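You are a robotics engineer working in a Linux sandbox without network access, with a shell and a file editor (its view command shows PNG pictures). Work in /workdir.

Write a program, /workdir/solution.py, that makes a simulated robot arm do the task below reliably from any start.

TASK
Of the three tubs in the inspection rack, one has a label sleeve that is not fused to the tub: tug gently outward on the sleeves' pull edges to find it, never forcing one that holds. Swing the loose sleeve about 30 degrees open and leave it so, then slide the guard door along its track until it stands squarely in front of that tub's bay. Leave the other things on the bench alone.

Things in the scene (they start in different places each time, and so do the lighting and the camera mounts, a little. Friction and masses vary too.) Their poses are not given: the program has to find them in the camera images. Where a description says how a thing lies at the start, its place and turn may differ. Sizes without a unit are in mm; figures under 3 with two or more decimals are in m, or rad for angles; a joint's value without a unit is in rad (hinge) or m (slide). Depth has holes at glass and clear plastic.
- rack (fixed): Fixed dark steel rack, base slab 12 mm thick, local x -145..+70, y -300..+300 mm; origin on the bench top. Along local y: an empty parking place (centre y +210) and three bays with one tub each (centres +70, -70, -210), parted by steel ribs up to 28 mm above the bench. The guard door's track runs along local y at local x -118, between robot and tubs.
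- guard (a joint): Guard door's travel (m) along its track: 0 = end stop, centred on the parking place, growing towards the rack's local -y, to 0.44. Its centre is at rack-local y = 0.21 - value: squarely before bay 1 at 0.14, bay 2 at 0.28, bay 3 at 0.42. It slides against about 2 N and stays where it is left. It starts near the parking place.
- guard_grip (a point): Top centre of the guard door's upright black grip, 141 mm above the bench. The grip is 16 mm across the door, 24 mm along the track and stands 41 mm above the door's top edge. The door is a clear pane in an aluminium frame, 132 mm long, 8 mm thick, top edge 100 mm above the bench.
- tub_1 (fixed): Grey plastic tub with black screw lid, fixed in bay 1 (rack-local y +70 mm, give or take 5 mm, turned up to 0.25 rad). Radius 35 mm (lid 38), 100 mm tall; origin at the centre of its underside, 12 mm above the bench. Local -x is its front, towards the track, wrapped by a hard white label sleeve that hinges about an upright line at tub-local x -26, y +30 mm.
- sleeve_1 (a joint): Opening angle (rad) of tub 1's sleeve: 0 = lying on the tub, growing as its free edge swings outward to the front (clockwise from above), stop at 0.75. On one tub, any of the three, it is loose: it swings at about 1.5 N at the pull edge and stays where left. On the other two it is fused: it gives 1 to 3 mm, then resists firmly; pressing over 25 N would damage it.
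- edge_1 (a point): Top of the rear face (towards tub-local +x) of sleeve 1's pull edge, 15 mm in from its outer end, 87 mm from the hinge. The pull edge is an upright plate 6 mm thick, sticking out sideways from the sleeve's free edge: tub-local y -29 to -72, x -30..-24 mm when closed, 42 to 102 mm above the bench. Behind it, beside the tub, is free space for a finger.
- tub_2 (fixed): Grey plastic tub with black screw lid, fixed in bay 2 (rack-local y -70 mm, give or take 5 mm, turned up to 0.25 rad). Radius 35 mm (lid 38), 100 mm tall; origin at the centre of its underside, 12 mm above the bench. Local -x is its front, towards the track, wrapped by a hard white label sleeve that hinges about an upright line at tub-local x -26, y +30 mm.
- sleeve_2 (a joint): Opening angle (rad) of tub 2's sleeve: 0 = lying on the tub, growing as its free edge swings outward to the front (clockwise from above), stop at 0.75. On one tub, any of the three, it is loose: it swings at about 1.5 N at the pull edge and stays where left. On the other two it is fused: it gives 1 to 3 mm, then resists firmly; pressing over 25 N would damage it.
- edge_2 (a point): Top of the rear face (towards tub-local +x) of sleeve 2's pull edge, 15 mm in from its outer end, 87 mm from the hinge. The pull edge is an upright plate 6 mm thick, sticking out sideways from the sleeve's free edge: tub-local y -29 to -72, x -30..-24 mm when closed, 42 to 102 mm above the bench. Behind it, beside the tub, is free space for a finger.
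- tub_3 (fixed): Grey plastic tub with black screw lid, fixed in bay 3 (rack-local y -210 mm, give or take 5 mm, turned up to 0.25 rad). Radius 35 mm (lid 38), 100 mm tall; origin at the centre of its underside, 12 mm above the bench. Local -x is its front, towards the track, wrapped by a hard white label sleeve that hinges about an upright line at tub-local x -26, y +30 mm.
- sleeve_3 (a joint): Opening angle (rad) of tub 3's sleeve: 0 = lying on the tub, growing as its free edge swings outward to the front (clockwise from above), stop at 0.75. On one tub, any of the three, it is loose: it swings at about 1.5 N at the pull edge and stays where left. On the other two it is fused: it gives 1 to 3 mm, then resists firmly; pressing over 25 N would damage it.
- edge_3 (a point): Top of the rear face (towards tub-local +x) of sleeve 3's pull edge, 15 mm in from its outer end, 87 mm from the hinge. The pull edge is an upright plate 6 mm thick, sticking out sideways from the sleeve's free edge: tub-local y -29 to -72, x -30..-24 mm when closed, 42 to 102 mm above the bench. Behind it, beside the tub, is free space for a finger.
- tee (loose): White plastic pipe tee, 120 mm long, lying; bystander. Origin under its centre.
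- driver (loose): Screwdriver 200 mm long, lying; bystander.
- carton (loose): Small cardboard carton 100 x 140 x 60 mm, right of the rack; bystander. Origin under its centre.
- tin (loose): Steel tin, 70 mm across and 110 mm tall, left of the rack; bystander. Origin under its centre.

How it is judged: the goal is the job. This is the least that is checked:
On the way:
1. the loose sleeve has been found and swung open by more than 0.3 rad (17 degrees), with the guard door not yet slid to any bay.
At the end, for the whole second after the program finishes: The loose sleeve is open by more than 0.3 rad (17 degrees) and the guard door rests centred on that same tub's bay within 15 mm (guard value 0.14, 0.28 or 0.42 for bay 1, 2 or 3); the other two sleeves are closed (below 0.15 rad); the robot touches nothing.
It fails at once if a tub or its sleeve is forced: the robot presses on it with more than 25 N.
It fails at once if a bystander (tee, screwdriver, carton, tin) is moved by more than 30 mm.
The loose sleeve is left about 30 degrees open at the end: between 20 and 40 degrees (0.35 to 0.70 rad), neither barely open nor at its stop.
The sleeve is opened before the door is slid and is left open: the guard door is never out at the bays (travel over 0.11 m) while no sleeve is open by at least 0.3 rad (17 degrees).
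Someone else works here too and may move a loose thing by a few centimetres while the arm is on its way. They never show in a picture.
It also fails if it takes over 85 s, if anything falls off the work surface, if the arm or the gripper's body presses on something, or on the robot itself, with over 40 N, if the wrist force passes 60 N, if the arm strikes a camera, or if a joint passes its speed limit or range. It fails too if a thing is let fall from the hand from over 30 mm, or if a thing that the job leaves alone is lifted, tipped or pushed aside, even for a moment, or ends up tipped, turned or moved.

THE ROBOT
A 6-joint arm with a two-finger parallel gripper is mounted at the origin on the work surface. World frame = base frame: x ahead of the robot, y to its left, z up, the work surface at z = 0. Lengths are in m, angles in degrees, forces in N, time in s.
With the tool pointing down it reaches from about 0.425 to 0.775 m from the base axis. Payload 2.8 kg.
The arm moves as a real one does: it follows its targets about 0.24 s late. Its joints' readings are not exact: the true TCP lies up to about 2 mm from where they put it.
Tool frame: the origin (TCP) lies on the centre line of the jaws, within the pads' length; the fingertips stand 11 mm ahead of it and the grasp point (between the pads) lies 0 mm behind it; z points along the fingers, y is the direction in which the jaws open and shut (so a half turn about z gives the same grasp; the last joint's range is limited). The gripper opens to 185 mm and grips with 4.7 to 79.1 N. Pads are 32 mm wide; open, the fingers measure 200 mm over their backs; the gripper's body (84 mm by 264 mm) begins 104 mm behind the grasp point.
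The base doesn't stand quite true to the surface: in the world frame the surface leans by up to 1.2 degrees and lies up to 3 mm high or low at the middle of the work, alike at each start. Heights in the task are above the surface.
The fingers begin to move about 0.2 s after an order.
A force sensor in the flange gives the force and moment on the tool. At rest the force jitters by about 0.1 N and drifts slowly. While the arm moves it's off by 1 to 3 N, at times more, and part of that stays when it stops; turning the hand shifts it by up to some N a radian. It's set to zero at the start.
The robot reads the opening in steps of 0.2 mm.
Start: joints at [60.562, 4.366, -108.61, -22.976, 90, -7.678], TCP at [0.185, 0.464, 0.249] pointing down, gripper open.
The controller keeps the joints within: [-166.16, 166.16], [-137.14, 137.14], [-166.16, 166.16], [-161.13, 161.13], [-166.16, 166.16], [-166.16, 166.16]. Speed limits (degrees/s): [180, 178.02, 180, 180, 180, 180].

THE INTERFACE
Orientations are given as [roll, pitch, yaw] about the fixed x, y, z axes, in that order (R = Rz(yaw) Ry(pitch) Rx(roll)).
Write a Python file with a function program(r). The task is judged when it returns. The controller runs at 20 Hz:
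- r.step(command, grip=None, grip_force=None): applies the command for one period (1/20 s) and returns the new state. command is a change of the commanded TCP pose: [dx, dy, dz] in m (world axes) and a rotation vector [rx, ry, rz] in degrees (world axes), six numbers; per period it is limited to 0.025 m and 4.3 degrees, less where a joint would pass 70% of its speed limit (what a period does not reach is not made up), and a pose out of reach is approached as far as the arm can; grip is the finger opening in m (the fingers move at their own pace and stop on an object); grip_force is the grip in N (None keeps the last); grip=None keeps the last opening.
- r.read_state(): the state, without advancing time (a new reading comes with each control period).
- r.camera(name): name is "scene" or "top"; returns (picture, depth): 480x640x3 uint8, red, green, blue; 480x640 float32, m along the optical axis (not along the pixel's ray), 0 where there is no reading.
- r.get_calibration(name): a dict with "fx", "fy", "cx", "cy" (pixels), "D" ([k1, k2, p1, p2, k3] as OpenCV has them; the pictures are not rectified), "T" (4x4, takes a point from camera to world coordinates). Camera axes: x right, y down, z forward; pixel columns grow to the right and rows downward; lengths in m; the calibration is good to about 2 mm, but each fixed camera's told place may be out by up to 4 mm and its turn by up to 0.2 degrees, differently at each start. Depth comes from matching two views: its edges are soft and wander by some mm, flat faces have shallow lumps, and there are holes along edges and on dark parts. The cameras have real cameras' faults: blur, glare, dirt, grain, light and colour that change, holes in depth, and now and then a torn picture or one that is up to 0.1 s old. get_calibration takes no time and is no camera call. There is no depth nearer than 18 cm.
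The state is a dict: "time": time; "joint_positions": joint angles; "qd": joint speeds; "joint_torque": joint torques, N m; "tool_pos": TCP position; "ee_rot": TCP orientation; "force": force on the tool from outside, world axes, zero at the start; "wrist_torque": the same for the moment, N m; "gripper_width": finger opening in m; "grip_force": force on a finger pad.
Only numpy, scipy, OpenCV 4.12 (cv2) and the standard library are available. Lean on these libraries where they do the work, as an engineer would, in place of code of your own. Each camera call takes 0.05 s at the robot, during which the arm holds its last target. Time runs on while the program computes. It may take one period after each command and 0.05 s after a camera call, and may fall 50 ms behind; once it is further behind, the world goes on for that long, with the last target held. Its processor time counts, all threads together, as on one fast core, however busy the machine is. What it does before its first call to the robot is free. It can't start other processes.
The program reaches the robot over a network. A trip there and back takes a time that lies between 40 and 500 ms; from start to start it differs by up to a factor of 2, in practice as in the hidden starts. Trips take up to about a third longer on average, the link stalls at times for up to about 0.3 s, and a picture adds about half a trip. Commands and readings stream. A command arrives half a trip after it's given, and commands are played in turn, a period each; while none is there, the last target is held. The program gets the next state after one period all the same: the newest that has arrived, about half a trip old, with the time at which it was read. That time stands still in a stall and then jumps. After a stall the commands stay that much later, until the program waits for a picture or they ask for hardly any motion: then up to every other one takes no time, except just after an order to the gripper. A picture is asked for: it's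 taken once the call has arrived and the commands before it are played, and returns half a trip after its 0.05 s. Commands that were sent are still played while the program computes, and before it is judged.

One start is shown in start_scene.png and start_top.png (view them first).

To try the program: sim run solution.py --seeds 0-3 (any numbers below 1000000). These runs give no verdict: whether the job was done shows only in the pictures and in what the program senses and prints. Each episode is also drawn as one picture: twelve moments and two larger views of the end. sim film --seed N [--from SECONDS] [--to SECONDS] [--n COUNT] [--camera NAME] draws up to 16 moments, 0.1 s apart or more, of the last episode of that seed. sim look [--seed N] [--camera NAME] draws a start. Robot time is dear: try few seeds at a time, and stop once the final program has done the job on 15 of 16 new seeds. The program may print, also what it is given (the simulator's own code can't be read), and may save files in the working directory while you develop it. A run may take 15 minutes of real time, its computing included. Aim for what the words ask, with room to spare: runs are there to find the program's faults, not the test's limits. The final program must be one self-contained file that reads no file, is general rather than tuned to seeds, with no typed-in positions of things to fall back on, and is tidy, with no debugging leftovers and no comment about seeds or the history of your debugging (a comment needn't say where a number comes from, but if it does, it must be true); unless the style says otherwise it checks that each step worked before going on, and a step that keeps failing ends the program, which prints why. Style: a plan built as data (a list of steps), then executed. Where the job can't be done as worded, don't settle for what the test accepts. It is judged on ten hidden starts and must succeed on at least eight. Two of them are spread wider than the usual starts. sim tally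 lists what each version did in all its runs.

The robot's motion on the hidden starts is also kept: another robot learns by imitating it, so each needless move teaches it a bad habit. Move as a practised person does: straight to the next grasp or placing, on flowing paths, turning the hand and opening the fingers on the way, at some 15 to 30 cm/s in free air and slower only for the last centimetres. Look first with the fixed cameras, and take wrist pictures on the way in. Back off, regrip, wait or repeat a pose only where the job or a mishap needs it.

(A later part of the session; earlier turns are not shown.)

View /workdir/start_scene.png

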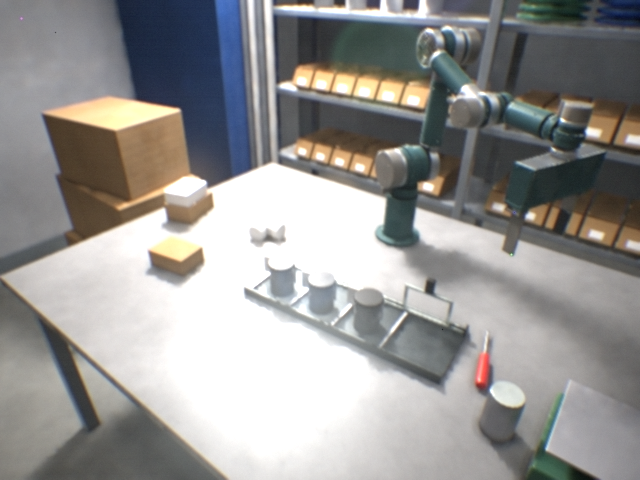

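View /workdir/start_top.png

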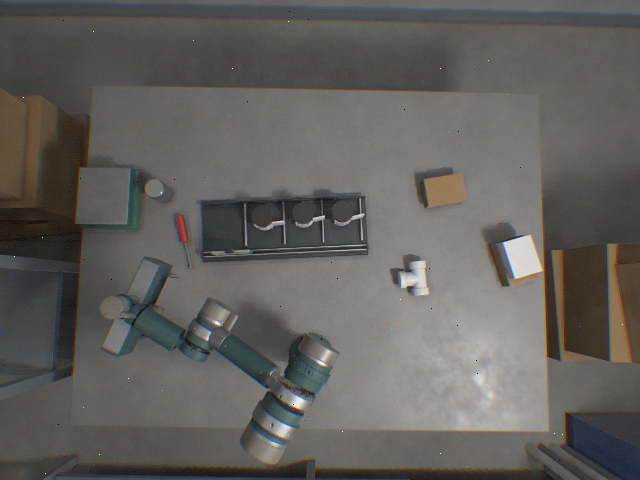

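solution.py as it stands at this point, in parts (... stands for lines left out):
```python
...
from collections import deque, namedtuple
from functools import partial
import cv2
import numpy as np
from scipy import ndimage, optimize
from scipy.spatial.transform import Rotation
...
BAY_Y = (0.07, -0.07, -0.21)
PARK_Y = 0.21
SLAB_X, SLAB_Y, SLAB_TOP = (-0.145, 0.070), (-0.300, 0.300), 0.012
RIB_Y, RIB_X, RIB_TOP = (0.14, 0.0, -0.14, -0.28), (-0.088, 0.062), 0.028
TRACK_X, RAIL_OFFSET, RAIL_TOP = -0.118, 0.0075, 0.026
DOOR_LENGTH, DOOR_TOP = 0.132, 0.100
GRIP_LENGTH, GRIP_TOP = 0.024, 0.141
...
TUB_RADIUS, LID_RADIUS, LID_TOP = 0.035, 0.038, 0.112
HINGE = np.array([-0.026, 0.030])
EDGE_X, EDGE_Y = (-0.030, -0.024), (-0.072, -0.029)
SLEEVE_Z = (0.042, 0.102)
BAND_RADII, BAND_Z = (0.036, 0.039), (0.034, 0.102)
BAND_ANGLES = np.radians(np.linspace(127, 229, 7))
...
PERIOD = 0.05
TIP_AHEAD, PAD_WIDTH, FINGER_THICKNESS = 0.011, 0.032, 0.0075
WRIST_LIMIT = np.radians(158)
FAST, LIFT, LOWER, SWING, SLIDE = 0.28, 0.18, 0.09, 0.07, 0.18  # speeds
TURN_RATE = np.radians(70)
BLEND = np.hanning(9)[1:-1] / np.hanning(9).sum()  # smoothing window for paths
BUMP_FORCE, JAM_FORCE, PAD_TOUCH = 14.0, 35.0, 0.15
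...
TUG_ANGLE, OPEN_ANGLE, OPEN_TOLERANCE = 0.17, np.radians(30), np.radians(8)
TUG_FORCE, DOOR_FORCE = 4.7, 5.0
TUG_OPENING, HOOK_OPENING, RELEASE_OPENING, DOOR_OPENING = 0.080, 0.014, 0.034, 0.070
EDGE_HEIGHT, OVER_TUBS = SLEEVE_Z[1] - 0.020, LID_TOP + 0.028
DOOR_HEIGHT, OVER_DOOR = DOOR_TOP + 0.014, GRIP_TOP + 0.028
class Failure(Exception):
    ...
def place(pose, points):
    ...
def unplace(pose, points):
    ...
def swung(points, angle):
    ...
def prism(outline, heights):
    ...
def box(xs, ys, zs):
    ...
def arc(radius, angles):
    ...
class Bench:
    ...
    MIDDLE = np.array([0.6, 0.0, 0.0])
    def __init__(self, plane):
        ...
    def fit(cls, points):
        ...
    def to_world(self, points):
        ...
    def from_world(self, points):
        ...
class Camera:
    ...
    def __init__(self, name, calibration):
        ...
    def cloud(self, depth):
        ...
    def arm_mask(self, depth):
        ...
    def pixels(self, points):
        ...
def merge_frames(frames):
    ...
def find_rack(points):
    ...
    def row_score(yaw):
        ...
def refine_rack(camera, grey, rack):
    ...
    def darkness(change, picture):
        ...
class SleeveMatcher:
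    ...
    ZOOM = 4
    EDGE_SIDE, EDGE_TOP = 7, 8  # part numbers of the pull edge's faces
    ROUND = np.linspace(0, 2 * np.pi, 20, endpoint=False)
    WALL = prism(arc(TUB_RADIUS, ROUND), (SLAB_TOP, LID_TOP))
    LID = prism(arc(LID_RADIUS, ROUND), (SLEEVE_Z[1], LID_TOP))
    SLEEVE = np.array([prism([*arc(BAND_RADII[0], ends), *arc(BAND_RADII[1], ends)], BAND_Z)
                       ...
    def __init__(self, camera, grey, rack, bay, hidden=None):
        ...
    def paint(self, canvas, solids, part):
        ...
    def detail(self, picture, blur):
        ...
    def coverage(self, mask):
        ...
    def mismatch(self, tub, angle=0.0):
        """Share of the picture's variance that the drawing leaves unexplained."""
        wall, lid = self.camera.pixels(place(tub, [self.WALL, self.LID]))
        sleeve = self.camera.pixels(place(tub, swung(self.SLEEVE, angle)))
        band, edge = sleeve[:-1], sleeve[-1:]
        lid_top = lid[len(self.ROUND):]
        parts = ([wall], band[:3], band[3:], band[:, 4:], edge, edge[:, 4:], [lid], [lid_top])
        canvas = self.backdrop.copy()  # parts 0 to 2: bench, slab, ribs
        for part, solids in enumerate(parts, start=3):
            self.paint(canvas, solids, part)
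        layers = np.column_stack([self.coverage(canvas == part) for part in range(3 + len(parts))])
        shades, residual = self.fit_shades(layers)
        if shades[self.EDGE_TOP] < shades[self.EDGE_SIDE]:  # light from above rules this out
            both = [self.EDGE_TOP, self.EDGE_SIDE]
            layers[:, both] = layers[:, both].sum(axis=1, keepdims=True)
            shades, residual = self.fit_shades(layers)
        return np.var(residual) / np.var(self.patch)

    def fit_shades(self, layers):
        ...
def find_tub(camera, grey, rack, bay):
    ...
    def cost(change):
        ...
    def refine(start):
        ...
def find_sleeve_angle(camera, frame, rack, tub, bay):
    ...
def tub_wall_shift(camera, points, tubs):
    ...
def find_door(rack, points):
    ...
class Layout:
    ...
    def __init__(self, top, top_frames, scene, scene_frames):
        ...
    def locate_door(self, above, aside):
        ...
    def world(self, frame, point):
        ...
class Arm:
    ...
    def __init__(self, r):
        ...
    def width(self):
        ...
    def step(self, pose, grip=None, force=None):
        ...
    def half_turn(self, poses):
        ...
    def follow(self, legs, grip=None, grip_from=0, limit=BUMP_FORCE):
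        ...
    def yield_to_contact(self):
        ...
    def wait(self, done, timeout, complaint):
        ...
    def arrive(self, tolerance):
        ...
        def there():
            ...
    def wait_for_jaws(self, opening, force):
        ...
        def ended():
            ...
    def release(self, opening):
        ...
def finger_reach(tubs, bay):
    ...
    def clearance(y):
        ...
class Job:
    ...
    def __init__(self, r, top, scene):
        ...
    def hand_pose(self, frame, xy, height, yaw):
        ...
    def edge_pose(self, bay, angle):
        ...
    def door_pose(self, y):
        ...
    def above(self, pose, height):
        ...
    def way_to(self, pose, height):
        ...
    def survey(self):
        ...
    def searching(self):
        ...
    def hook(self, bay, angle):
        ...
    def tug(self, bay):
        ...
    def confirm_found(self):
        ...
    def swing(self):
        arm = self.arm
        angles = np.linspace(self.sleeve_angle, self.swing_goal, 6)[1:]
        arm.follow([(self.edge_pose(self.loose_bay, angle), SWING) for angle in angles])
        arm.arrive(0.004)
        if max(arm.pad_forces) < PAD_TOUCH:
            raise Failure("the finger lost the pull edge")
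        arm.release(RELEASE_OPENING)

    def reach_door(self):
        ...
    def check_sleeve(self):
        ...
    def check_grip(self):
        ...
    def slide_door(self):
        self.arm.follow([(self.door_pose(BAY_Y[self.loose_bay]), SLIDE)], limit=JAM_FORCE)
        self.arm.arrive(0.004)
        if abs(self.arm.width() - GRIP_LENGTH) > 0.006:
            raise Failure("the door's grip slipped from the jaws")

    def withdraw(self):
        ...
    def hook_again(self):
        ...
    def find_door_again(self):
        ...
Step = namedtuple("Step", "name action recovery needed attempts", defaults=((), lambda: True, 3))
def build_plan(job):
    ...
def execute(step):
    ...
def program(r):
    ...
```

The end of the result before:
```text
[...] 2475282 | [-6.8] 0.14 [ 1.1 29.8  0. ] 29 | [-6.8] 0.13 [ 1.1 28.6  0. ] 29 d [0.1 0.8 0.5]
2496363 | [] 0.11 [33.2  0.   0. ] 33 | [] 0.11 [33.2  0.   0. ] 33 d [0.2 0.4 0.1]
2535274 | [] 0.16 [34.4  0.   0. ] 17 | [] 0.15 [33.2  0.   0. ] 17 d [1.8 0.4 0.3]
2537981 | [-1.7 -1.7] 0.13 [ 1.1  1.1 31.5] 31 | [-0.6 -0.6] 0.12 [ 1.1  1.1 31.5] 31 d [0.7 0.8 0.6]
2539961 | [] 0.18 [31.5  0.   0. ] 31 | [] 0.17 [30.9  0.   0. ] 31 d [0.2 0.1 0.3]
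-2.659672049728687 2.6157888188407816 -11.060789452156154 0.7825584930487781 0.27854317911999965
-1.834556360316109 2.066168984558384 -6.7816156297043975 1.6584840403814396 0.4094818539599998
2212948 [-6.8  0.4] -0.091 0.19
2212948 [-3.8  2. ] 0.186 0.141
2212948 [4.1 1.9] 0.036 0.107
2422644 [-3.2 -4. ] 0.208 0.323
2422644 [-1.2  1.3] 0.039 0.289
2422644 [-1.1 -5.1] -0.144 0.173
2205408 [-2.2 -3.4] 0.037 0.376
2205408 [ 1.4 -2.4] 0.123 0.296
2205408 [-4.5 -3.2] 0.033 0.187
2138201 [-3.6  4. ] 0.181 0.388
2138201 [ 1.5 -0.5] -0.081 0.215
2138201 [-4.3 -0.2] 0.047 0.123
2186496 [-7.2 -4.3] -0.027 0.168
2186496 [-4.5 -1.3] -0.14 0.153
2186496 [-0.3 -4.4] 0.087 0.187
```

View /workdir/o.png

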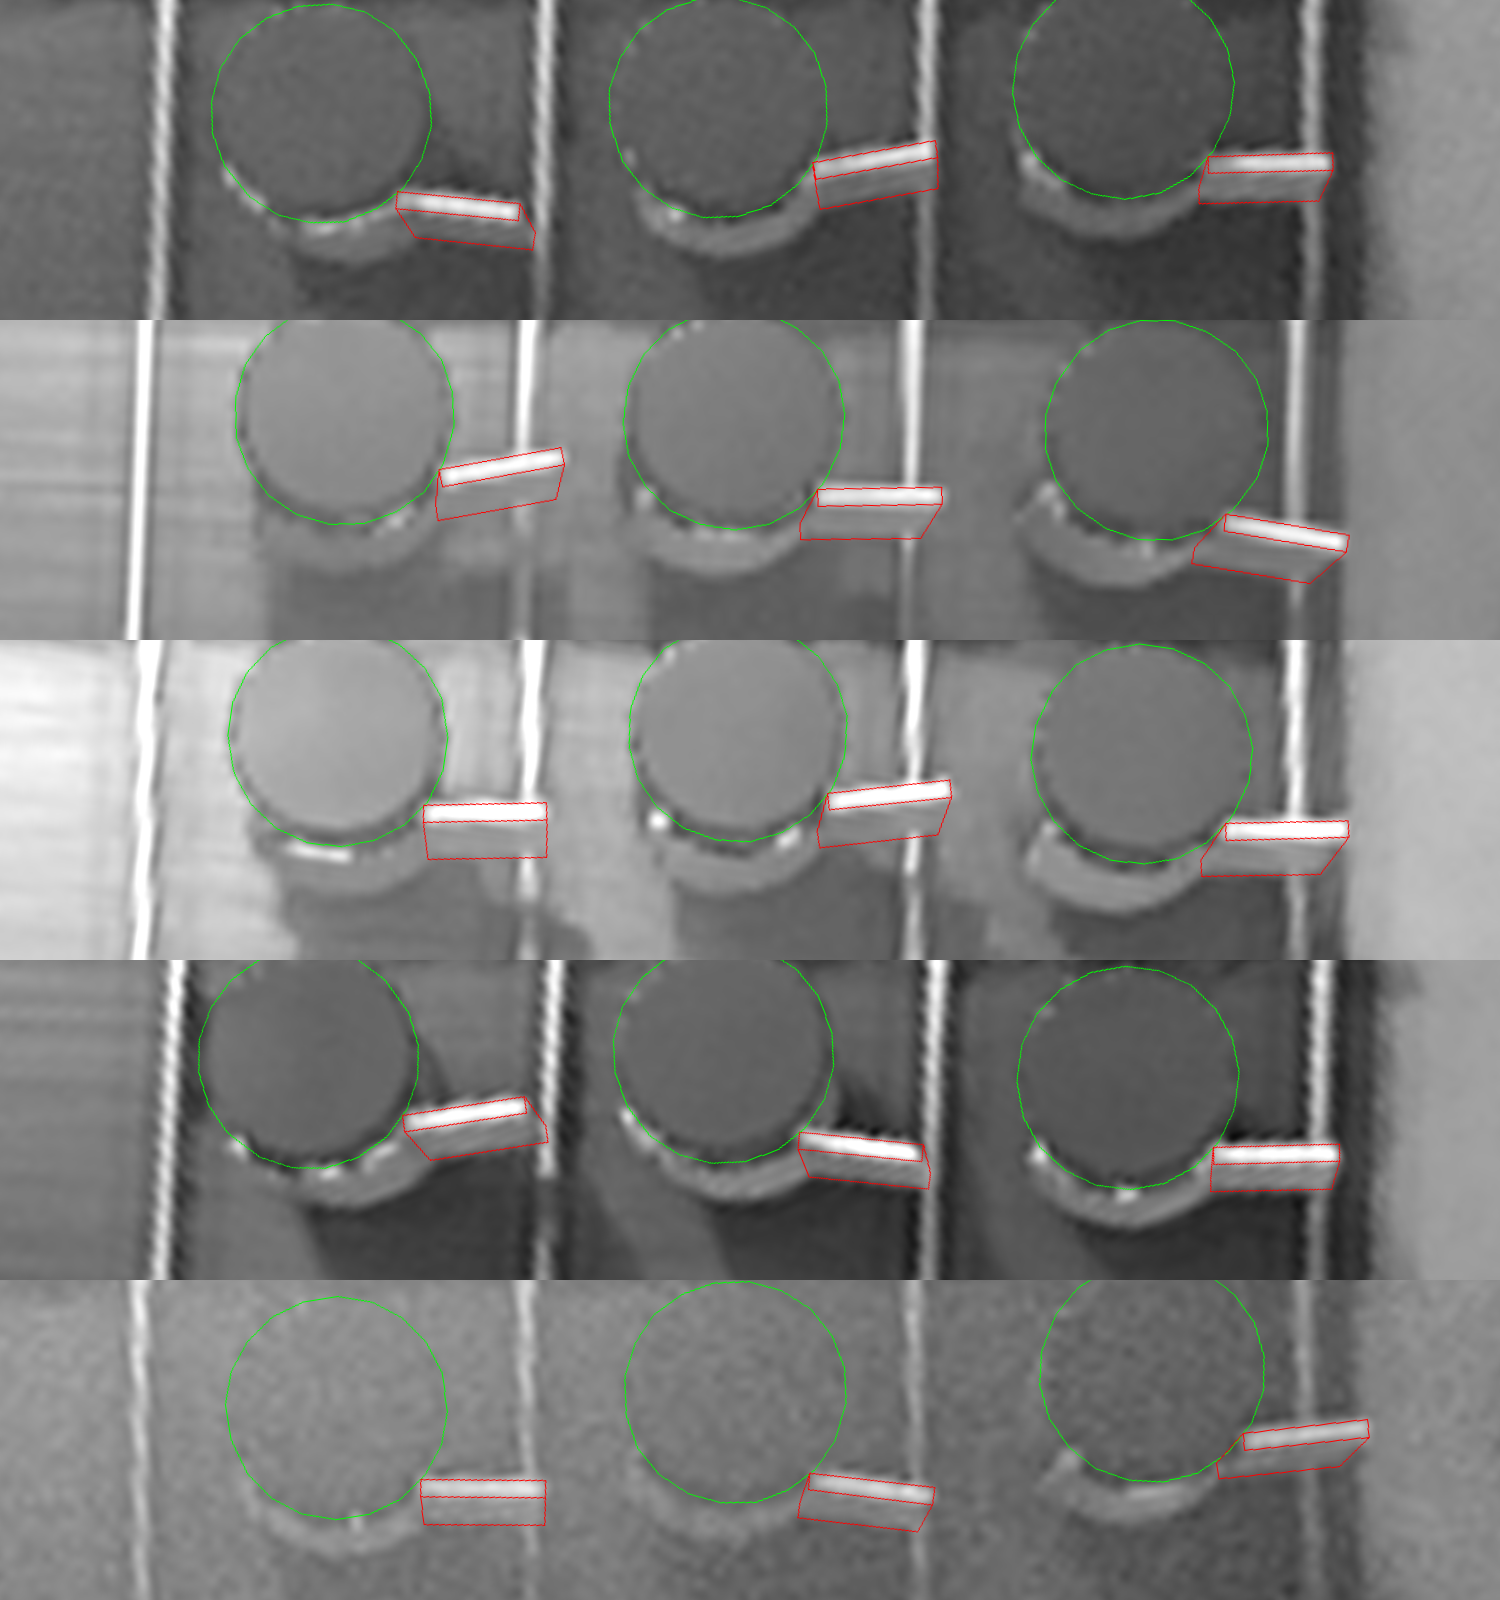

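```bash
cd /workdir; python3 - <<'E'
s=open('solution.py').read()
def rep(a,b):
    global s
    assert a in s,a
    s=s.replace(a,b)
rep('''            raise Failure("the finger lost the pull edge")
''','''            raise Failure("the finger lost the pull edge")
        if arm.width() > HOOK_OPENING + 0.006:
            raise Failure("the sleeve resisted and pushed the jaws open")
''')
rep('''        self.arm.follow([(self.door_pose(BAY_Y[self.loose_bay]), SLIDE)], limit=JAM_FORCE)''','''        y = BAY_Y[self.loose_bay] - 0.002  # friction stops the arm a little short
        self.arm.follow([(self.door_pose(y), SLIDE)], limit=JAM_FORCE)''')
rep('  # light from above rules this out','  # the lit top is never the darker face')
open('solution.py','w').write(s)
E
awk 'length>100' solution.py; cat solution.py wrap.py > dev.py; sim run dev.py --seeds 200-215 | grep -v drawn | sed 's/(forces smoothed.*limit)//' | tr '\n' ' ' | sed 's/seed /\nseed /g; s/  */ /g'; echo; python3 ev.py 16
```

View /workdir/o.png

```text

seed 200: ran (14.55 s, 0.52 s of it while the program computed) peaks : {'wrist_N': 10.32, 'joint_speed': 0.51} printed: Sleeve 1 is loose. The sleeve is 33 degrees open. Done: sleeve 1 is open and the door stands before its bay. end time 11.0667 key 2443568 
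seed 201: ran (23.97 s, 0.55 s of it while the program computed) peaks : {'wrist_N': 11.05, 'joint_speed': 0.41} printed: Sleeve 1 holds. Sleeve 2 holds. Sleeve 3 is loose. The sleeve is 33 degrees open. Done: sleeve 3 is open and the door stands before its bay. end time 19.6333 key 2362660 
seed 202: ran (15.77 s, 0.47 s of it while the program computed) peaks : {'wrist_N': 10.55, 'joint_speed': 0.49} printed: Sleeve 1 is loose. The sleeve is 31 degrees open. Done: sleeve 1 is open and the door stands before its bay. end time 11.95 key 2351586 
seed 203: ran (15.85 s, 0.41 s of it while the program computed) peaks : {'wrist_N': 10.25, 'joint_speed': 0.53} printed: Sleeve 1 is loose. The sleeve is 31 degrees open. Done: sleeve 1 is open and the door stands before its bay. end time 11.8417 key 2550640 
seed 204: ran (24.12 s, 0.53 s of it while the program computed) peaks : {'wrist_N': 11.23, 'joint_speed': 0.35} printed: Sleeve 1 holds. Sleeve 2 holds. Sleeve 3 is loose. The sleeve is 29 degrees open. Done: sleeve 3 is open and the door stands before its bay. end time 19.625 key 2198577 
seed 205: ran (24.99 s, 0.46 s of it while the program computed) peaks : {'wrist_N': 11.13, 'joint_speed': 0.42} printed: Sleeve 1 holds. Sleeve 2 holds. Sleeve 3 is loose. The sleeve is 31 degrees open. Done: sleeve 3 is open and the door stands before its bay. end time 20.3 key 2471941 
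seed 206: ran (20.29 s, 0.36 s of it while the program computed) peaks : {'wrist_N': 10.18, 'joint_speed': 0.52} printed: Sleeve 1 holds. Sleeve 2 is loose. The sleeve is 34 degrees open. Done: sleeve 2 is open and the door stands before its bay. end time 15.875 key 2293092 
seed 207: ran (14.99 s, 0.25 s of it while the program computed) peaks : {'wrist_N': 11.04, 'joint_speed': 0.54} printed: Sleeve 1 is loose. The sleeve is 34 degrees open. Done: sleeve 1 is open and the door stands before its bay. end time 11.1917 key 2494014 
seed 208: ran (19.16 s, 0.38 s of it while the program computed) peaks : {'wrist_N': 10.36, 'joint_speed': 0.49} printed: Sleeve 1 holds. Sleeve 2 is loose. The sleeve is 31 degrees open. Done: sleeve 2 is open and the door stands before its bay. end time 15.1833 key 2538453 
seed 209: ran (19.27 s, 0.38 s of it while the program computed) peaks : {'wrist_N': 10.99, 'joint_speed': 0.52} printed: Sleeve 1 holds. Sleeve 2 is loose. The sleeve is 31 degrees open. Done: sleeve 2 is open and the door stands before its bay. end time 15.2 key 2168710 
seed 210: ran (20.38 s, 0.47 s of it while the program computed) peaks : {'wrist_N': 10.59, 'joint_speed': 0.5} printed: Sleeve 1 holds. Sleeve 2 is loose. The sleeve is 31 degrees open. Done: sleeve 2 is open and the door stands before its bay. end time 16.15 key 2530446 
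seed 211: ran (15.66 s, 0.37 s of it while the program computed) peaks : {'wrist_N': 10.07, 'joint_speed': 0.49} printed: Sleeve 1 is loose. The sleeve is 33 degrees open. Done: sleeve 1 is open and the door stands before its bay. end time 11.8083 key 2351607 
seed 212: ran (19.98 s, 0.38 s of it while the program computed) peaks : {'wrist_N': 10.35, 'joint_speed': 0.53} printed: Sleeve 1 holds. Sleeve 2 is loose. The sleeve is 31 degrees open. Done: sleeve 2 is open and the door stands before its bay. end time 15.5167 key 2482579 
seed 213: ran (23.34 s, 0.46 s of it while the program computed) peaks : {'wrist_N': 10.27, 'joint_speed': 0.44} printed: Sleeve 1 holds. Sleeve 2 holds. Sleeve 3 is loose. The sleeve is 33 degrees open. Done: sleeve 3 is open and the door stands before its bay. end time 19.0417 key 2534903 
seed 214: ran (19.64 s, 0.4 s of it while the program computed) peaks : {'wrist_N': 10.23, 'joint_speed': 0.47} printed: Sleeve 1 holds. Sleeve 2 is loose. The sleeve is 31 degrees open. Done: sleeve 2 is open and the door stands before its bay. end time 15.4917 key 2397867 
seed 215: ran (24.42 s, 0.64 s of it while the program computed) peaks : {'wrist_N': 10.37, 'joint_speed': 0.42} printed: Sleeve 1 holds. Sleeve 2 holds. Sleeve 3 is loose. The sleeve is 33 degrees open. Done: sleeve 3 is open and the door stands before its bay. end time 19.8167 key 2181321 16 run 
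2351586 rack [0.61, 0.02] -7 shift [0.6 1.4] mm 0.1 | ang [30.9  0.   0. ] door err [ 6. -1.] | w14/F5 w24/F11 j3 -123 j6 88 r 0.45 0.58 T 11.9 cov 0.85 0.95 door0 0.021
2550640 rack [0.49, -0.07] -15 shift [  5.6 -13.6] mm 0.08 | ang [31.5  0.   0. ] door err [4. 7.] | w14/F4 w24/F11 j3 -142 j6 81 r 0.38 0.5 T 11.8 cov 0.7 0.97 door0 0.019
2443568 rack [0.59, 0.13] 24 shift [7.1 0.9] mm 0.08 | ang [32.7  0.   0. ] door err [5. 3.] | w14/F4 w24/F11 j3 -129 j6 97 r 0.46 0.55 T 11.1 cov 0.91 0.97 door0 0.016
2362660 rack [0.51, 0.11] -6 shift [-0.5  0.4] mm 0.11 | ang [ 1.1  0.6 32.7] door err [ 4. -7.] | w44/F10 w46/F10 w14/F3 w24/F11 j3 -146 j6 96 r 0.38 0.51 T 19.6 cov 0.71 1.0 door0 0.028
2293092 rack [0.62, -0.0] 9 shift [-6.4 -8.4] mm 0.09 | ang [ 1.1 33.8  0. ] door err [-3. -3.] | w52/F11 w14/F3 w24/F12 j3 -125 j6 123 r 0.45 0.63 T 15.9 cov 0.94 0.98 door0 0.016
2471941 rack [0.58, -0.06] -5 shift [-3.4 -6.2] mm 0.17 | ang [ 1.1  1.1 30.9] door err [2. 1.] | w43/F11 w42/F11 w14/F4 w24/F13 j3 -130 j6 129 r 0.41 0.63 T 20.3 cov 0.7 0.86 door0 0.002
2494014 rack [0.51, 0.01] -7 shift [0.2 0.6] mm 0.15 | ang [34.4  0.   0. ] door err [ 5. -4.] | w14/F4 w24/F11 j3 -140 j6 71 r 0.41 0.5 T 11.2 cov 0.79 0.98 door0 0.003
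2198577 rack [0.67, -0.05] -25 shift [-7.1  1.5] mm 0.39 | ang [ 1.1  1.1 30.4] door err [ 1. -4.] | w41/F11 w41/F11 w14/F3 w24/F12 j3 -123 j6 81 r 0.45 0.65 T 19.6 cov 0.45 1.0 door0 0.032
2351607 rack [0.55, -0.06] -21 shift [ 6.9 -0.2] mm 0.14 | ang [32.7  0.   0. ] door err [ 0. -3.] | w14/F4 w24/F11 j3 -130 j6 74 r 0.41 0.52 T 11.8 cov 0.73 0.97 door0 0.047
2538453 rack [0.68, 0.02] -11 shift [-0.4  2.4] mm 0.12 | ang [ 1.1 31.5  0. ] door err [6. 2.] | w44/F11 w14/F4 w24/F12 j3 -119 j6 99 r 0.47 0.66 T 15.2 cov 0.89 0.98 door0 0.027
2168710 rack [0.63, -0.01] -14 shift [ 1.3 10.8] mm 0.4 | ang [ 1.1 30.4  0. ] door err [10.  1.] | w41/F11 w14/F4 w24/F12 j3 -123 j6 102 r 0.45 0.59 T 15.2 cov 0.85 0.98 door0 0.031
2530446 rack [0.63, -0.0] -16 shift [-3.8  5.1] mm 0.29 | ang [ 1.1 30.9  0. ] door err [-8. -3.] | w44/F11 w14/F4 w24/F10 j3 -124 j6 98 r 0.45 0.62 T 16.1 cov 0.65 0.98 door0 0.007
2482579 rack [0.57, -0.12] 0 shift [-4.8  2. ] mm 0.15 | ang [ 1.1 30.9  0. ] door err [nan -6.] | w43/F14 w14/F4 w24/F11 j3 -133 j6 127 r 0.39 0.6 T 15.5 cov 0.86 0.82 door0 0.014
2397867 rack [0.56, -0.05] -6 shift [6.8 4.5] mm 0.19 | ang [ 1.1 31.5  0. ] door err [11.  5.] | w42/F12 w14/F5 w24/F12 j3 -134 j6 94 r 0.41 0.53 T 15.5 cov 0.79 0.97 door0 0.024
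2534903 rack [0.53, 0.12] 24 shift [ 6.1 -6.2] mm 0.31 | ang [ 1.1  1.1 32.7] door err [8. 2.] | w50/F11 w47/F11 w14/F5 w24/F12 j3 -138 j6 139 r 0.42 0.64 T 19.0 cov 0.85 0.97 door0 0.009
2181321 rack [0.57, -0.04] -11 shift [0.7 1.7] mm 0.2 | ang [ 1.1  1.1 32.7] door err [-2.  4.] | w45/F12 w46/F13 w14/F5 w24/F11 j3 -133 j6 118 r 0.42 0.57 T 19.8 cov 0.87 0.94 door0 0.012
```

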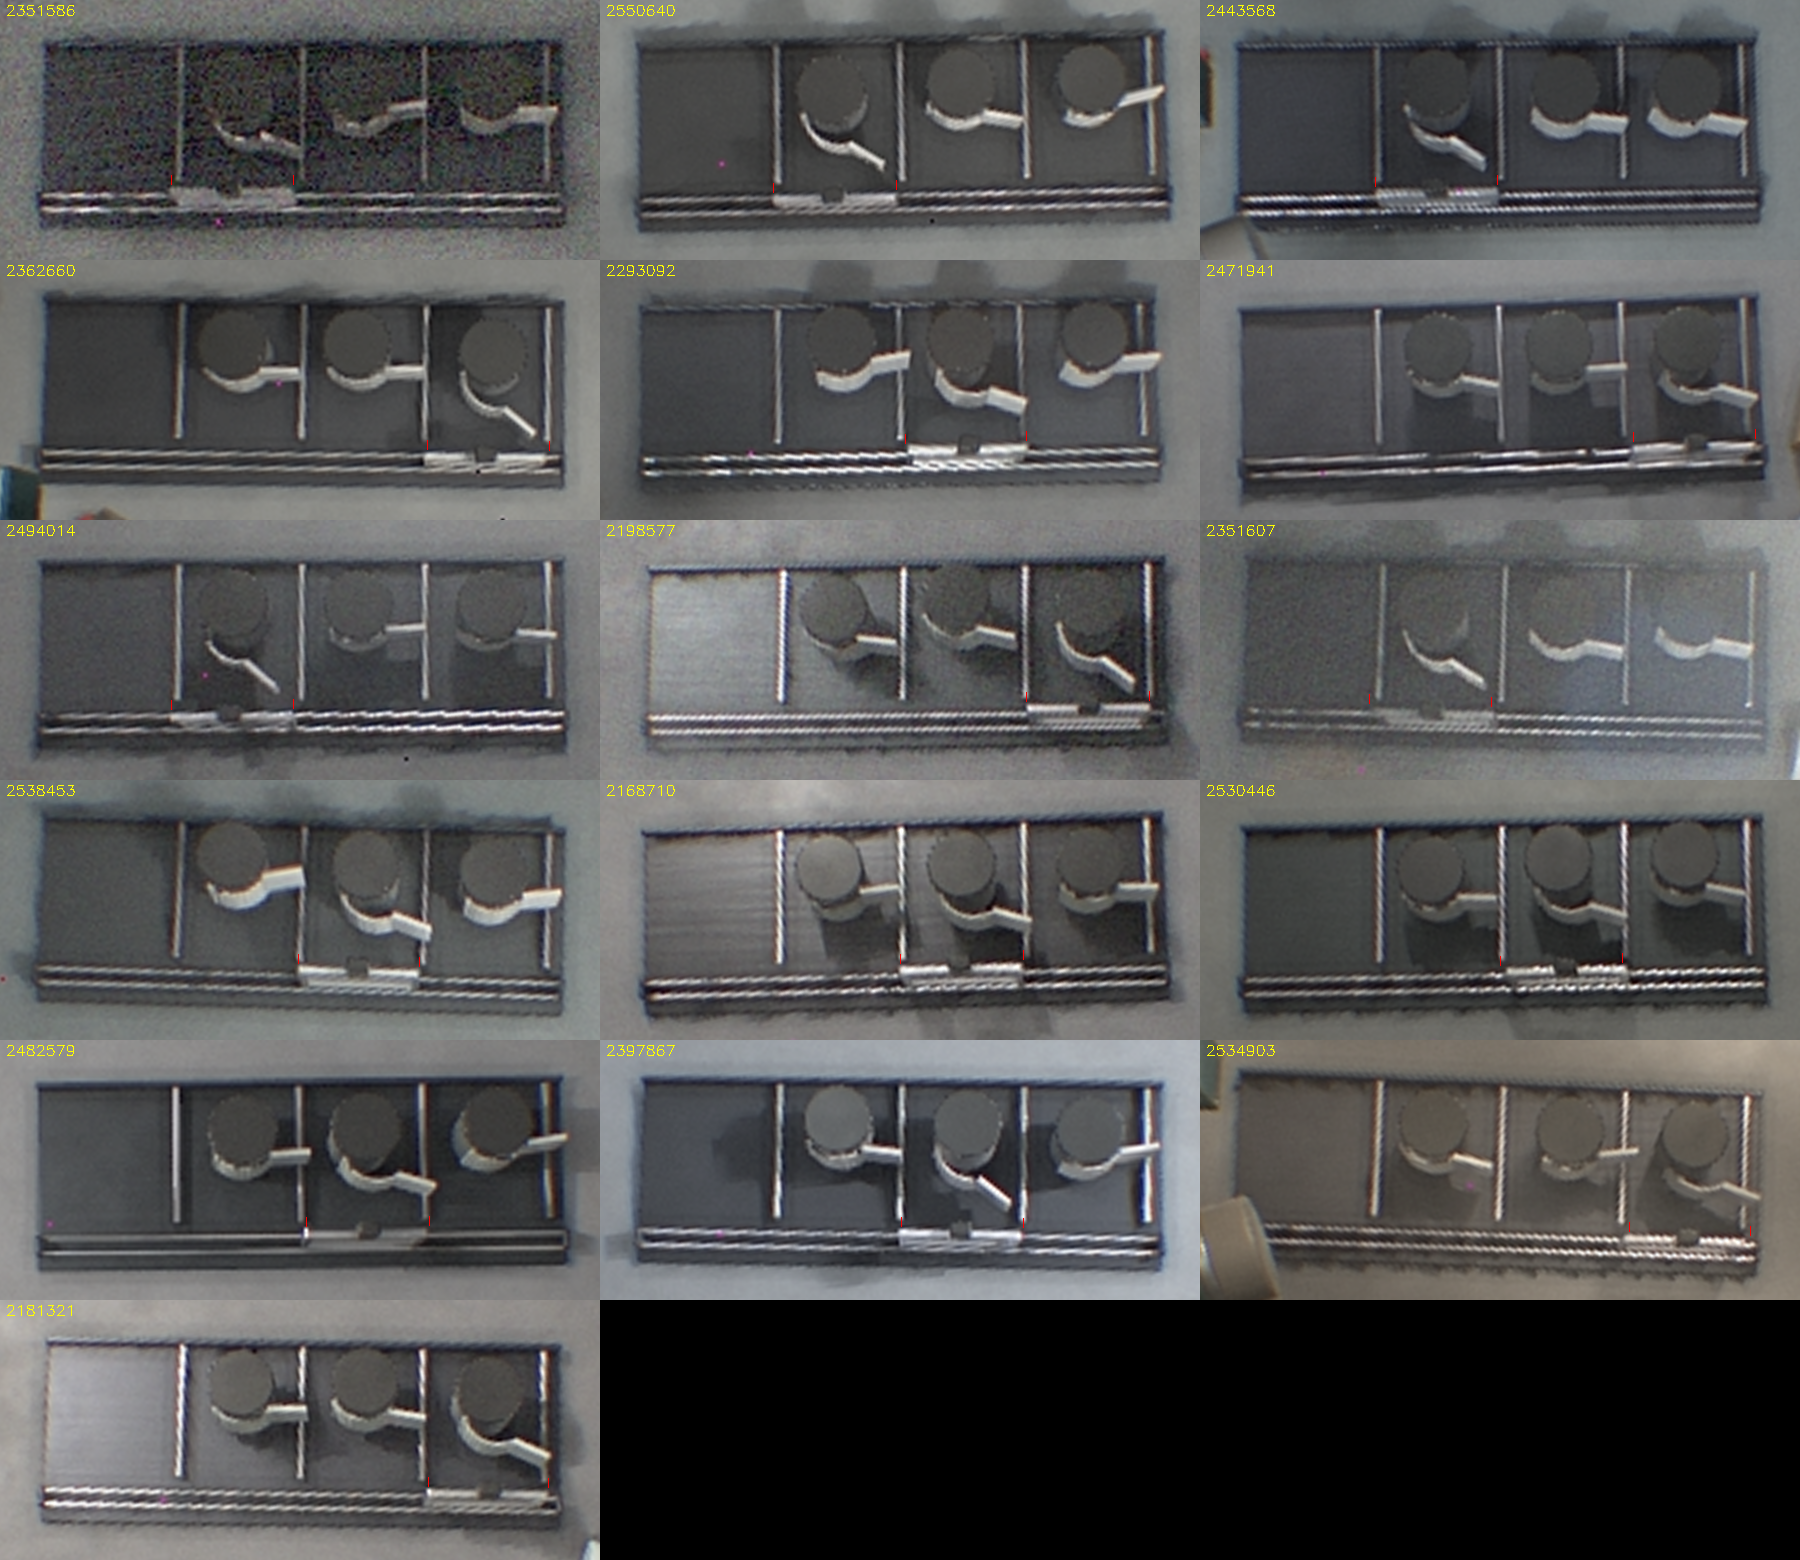

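```bash
cd /workdir; head -c $(stat -c%s solution.py) dev.py | cmp - solution.py && echo "validated code == solution.py"; grep -nE "open\(|pickle|seed|debug" solution.py; sim run solution.py --seeds 300; cp "$(ls -t pics/*_300.png | head -1)" last.png; sim tally | tail -30
```

View /workdir/last.png

```text
validated code == solution.py
seed 300: ran (13.04 s, 0.52 s of it while the program computed)
  peaks (forces smoothed over 0.04 s; joint_speed as a share of its limit): {'wrist_N': 10.08, 'joint_speed': 0.48}
  printed:
    Sleeve 1 is loose.
    The sleeve is 31 degrees open.
    Done: sleeve 1 is open and the door stands before its bay.
seed 300 drawn, picture: /workdir/pics/film_50_300.png
1 run
version 1, cap.py: 6 runs, on seeds 0-5; peak wrist force 0 N, highest fall 0 mm, largest shift of a thing to be left alone 0 mm
version 2, dev.py: 1 runs, on seeds 0; peak wrist force 24 N, highest fall 0 mm, largest shift of a thing to be left alone 0 mm
version 3, dev.py: 2 runs, on seeds 1-2; peak wrist force 14 N, highest fall 0 mm, largest shift of a thing to be left alone 0 mm
version 4, dev.py: 6 runs, on seeds 3-8; peak wrist force 13 N, highest fall 0 mm, largest shift of a thing to be left alone 0 mm
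version 5, dev_inj.py: 1 runs, on seeds 6; peak wrist force 10 N, highest fall 0 mm, largest shift of a thing to be left alone 0 mm
version 6, dev_reach.py: 1 runs, on seeds 2; peak wrist force 2 N, highest fall 0 mm, largest shift of a thing to be left alone 0 mm
version 7, dev.py: 16 runs, on seeds 100-115; peak wrist force 12 N, highest fall 0 mm, largest shift of a thing to be left alone 0 mm
version 8, dev.py: 16 runs, on seeds 200-215; peak wrist force 11 N, highest fall 0 mm, largest shift of a thing to be left alone 0 mm
version 9, solution.py as it stands: 1 runs, on seeds 300; peak wrist force 10 N, highest fall 0 mm, largest shift of a thing to be left alone 0 mm
```

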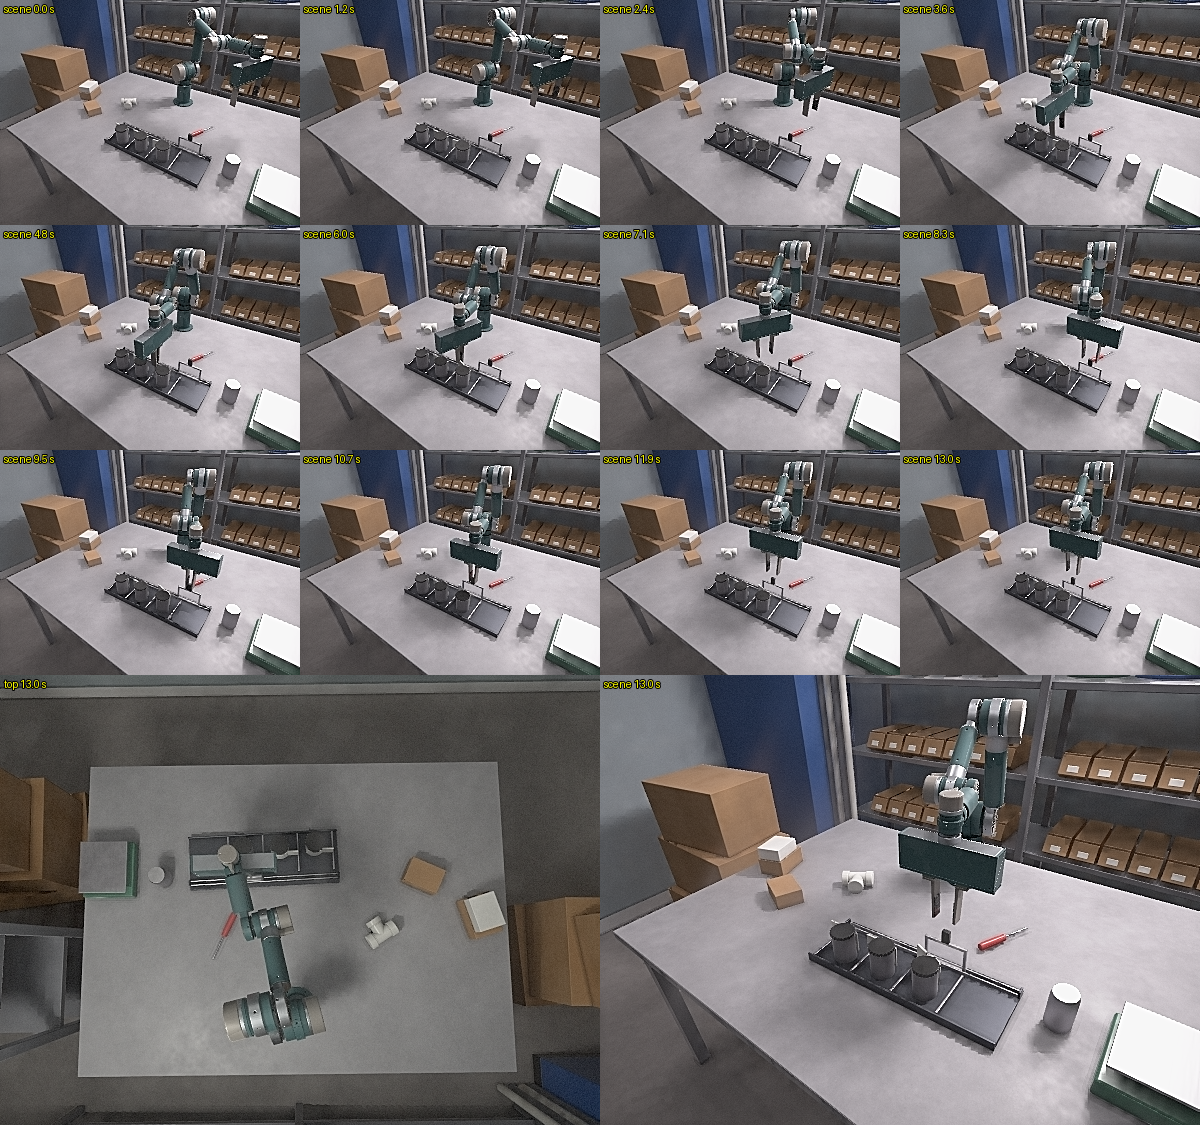

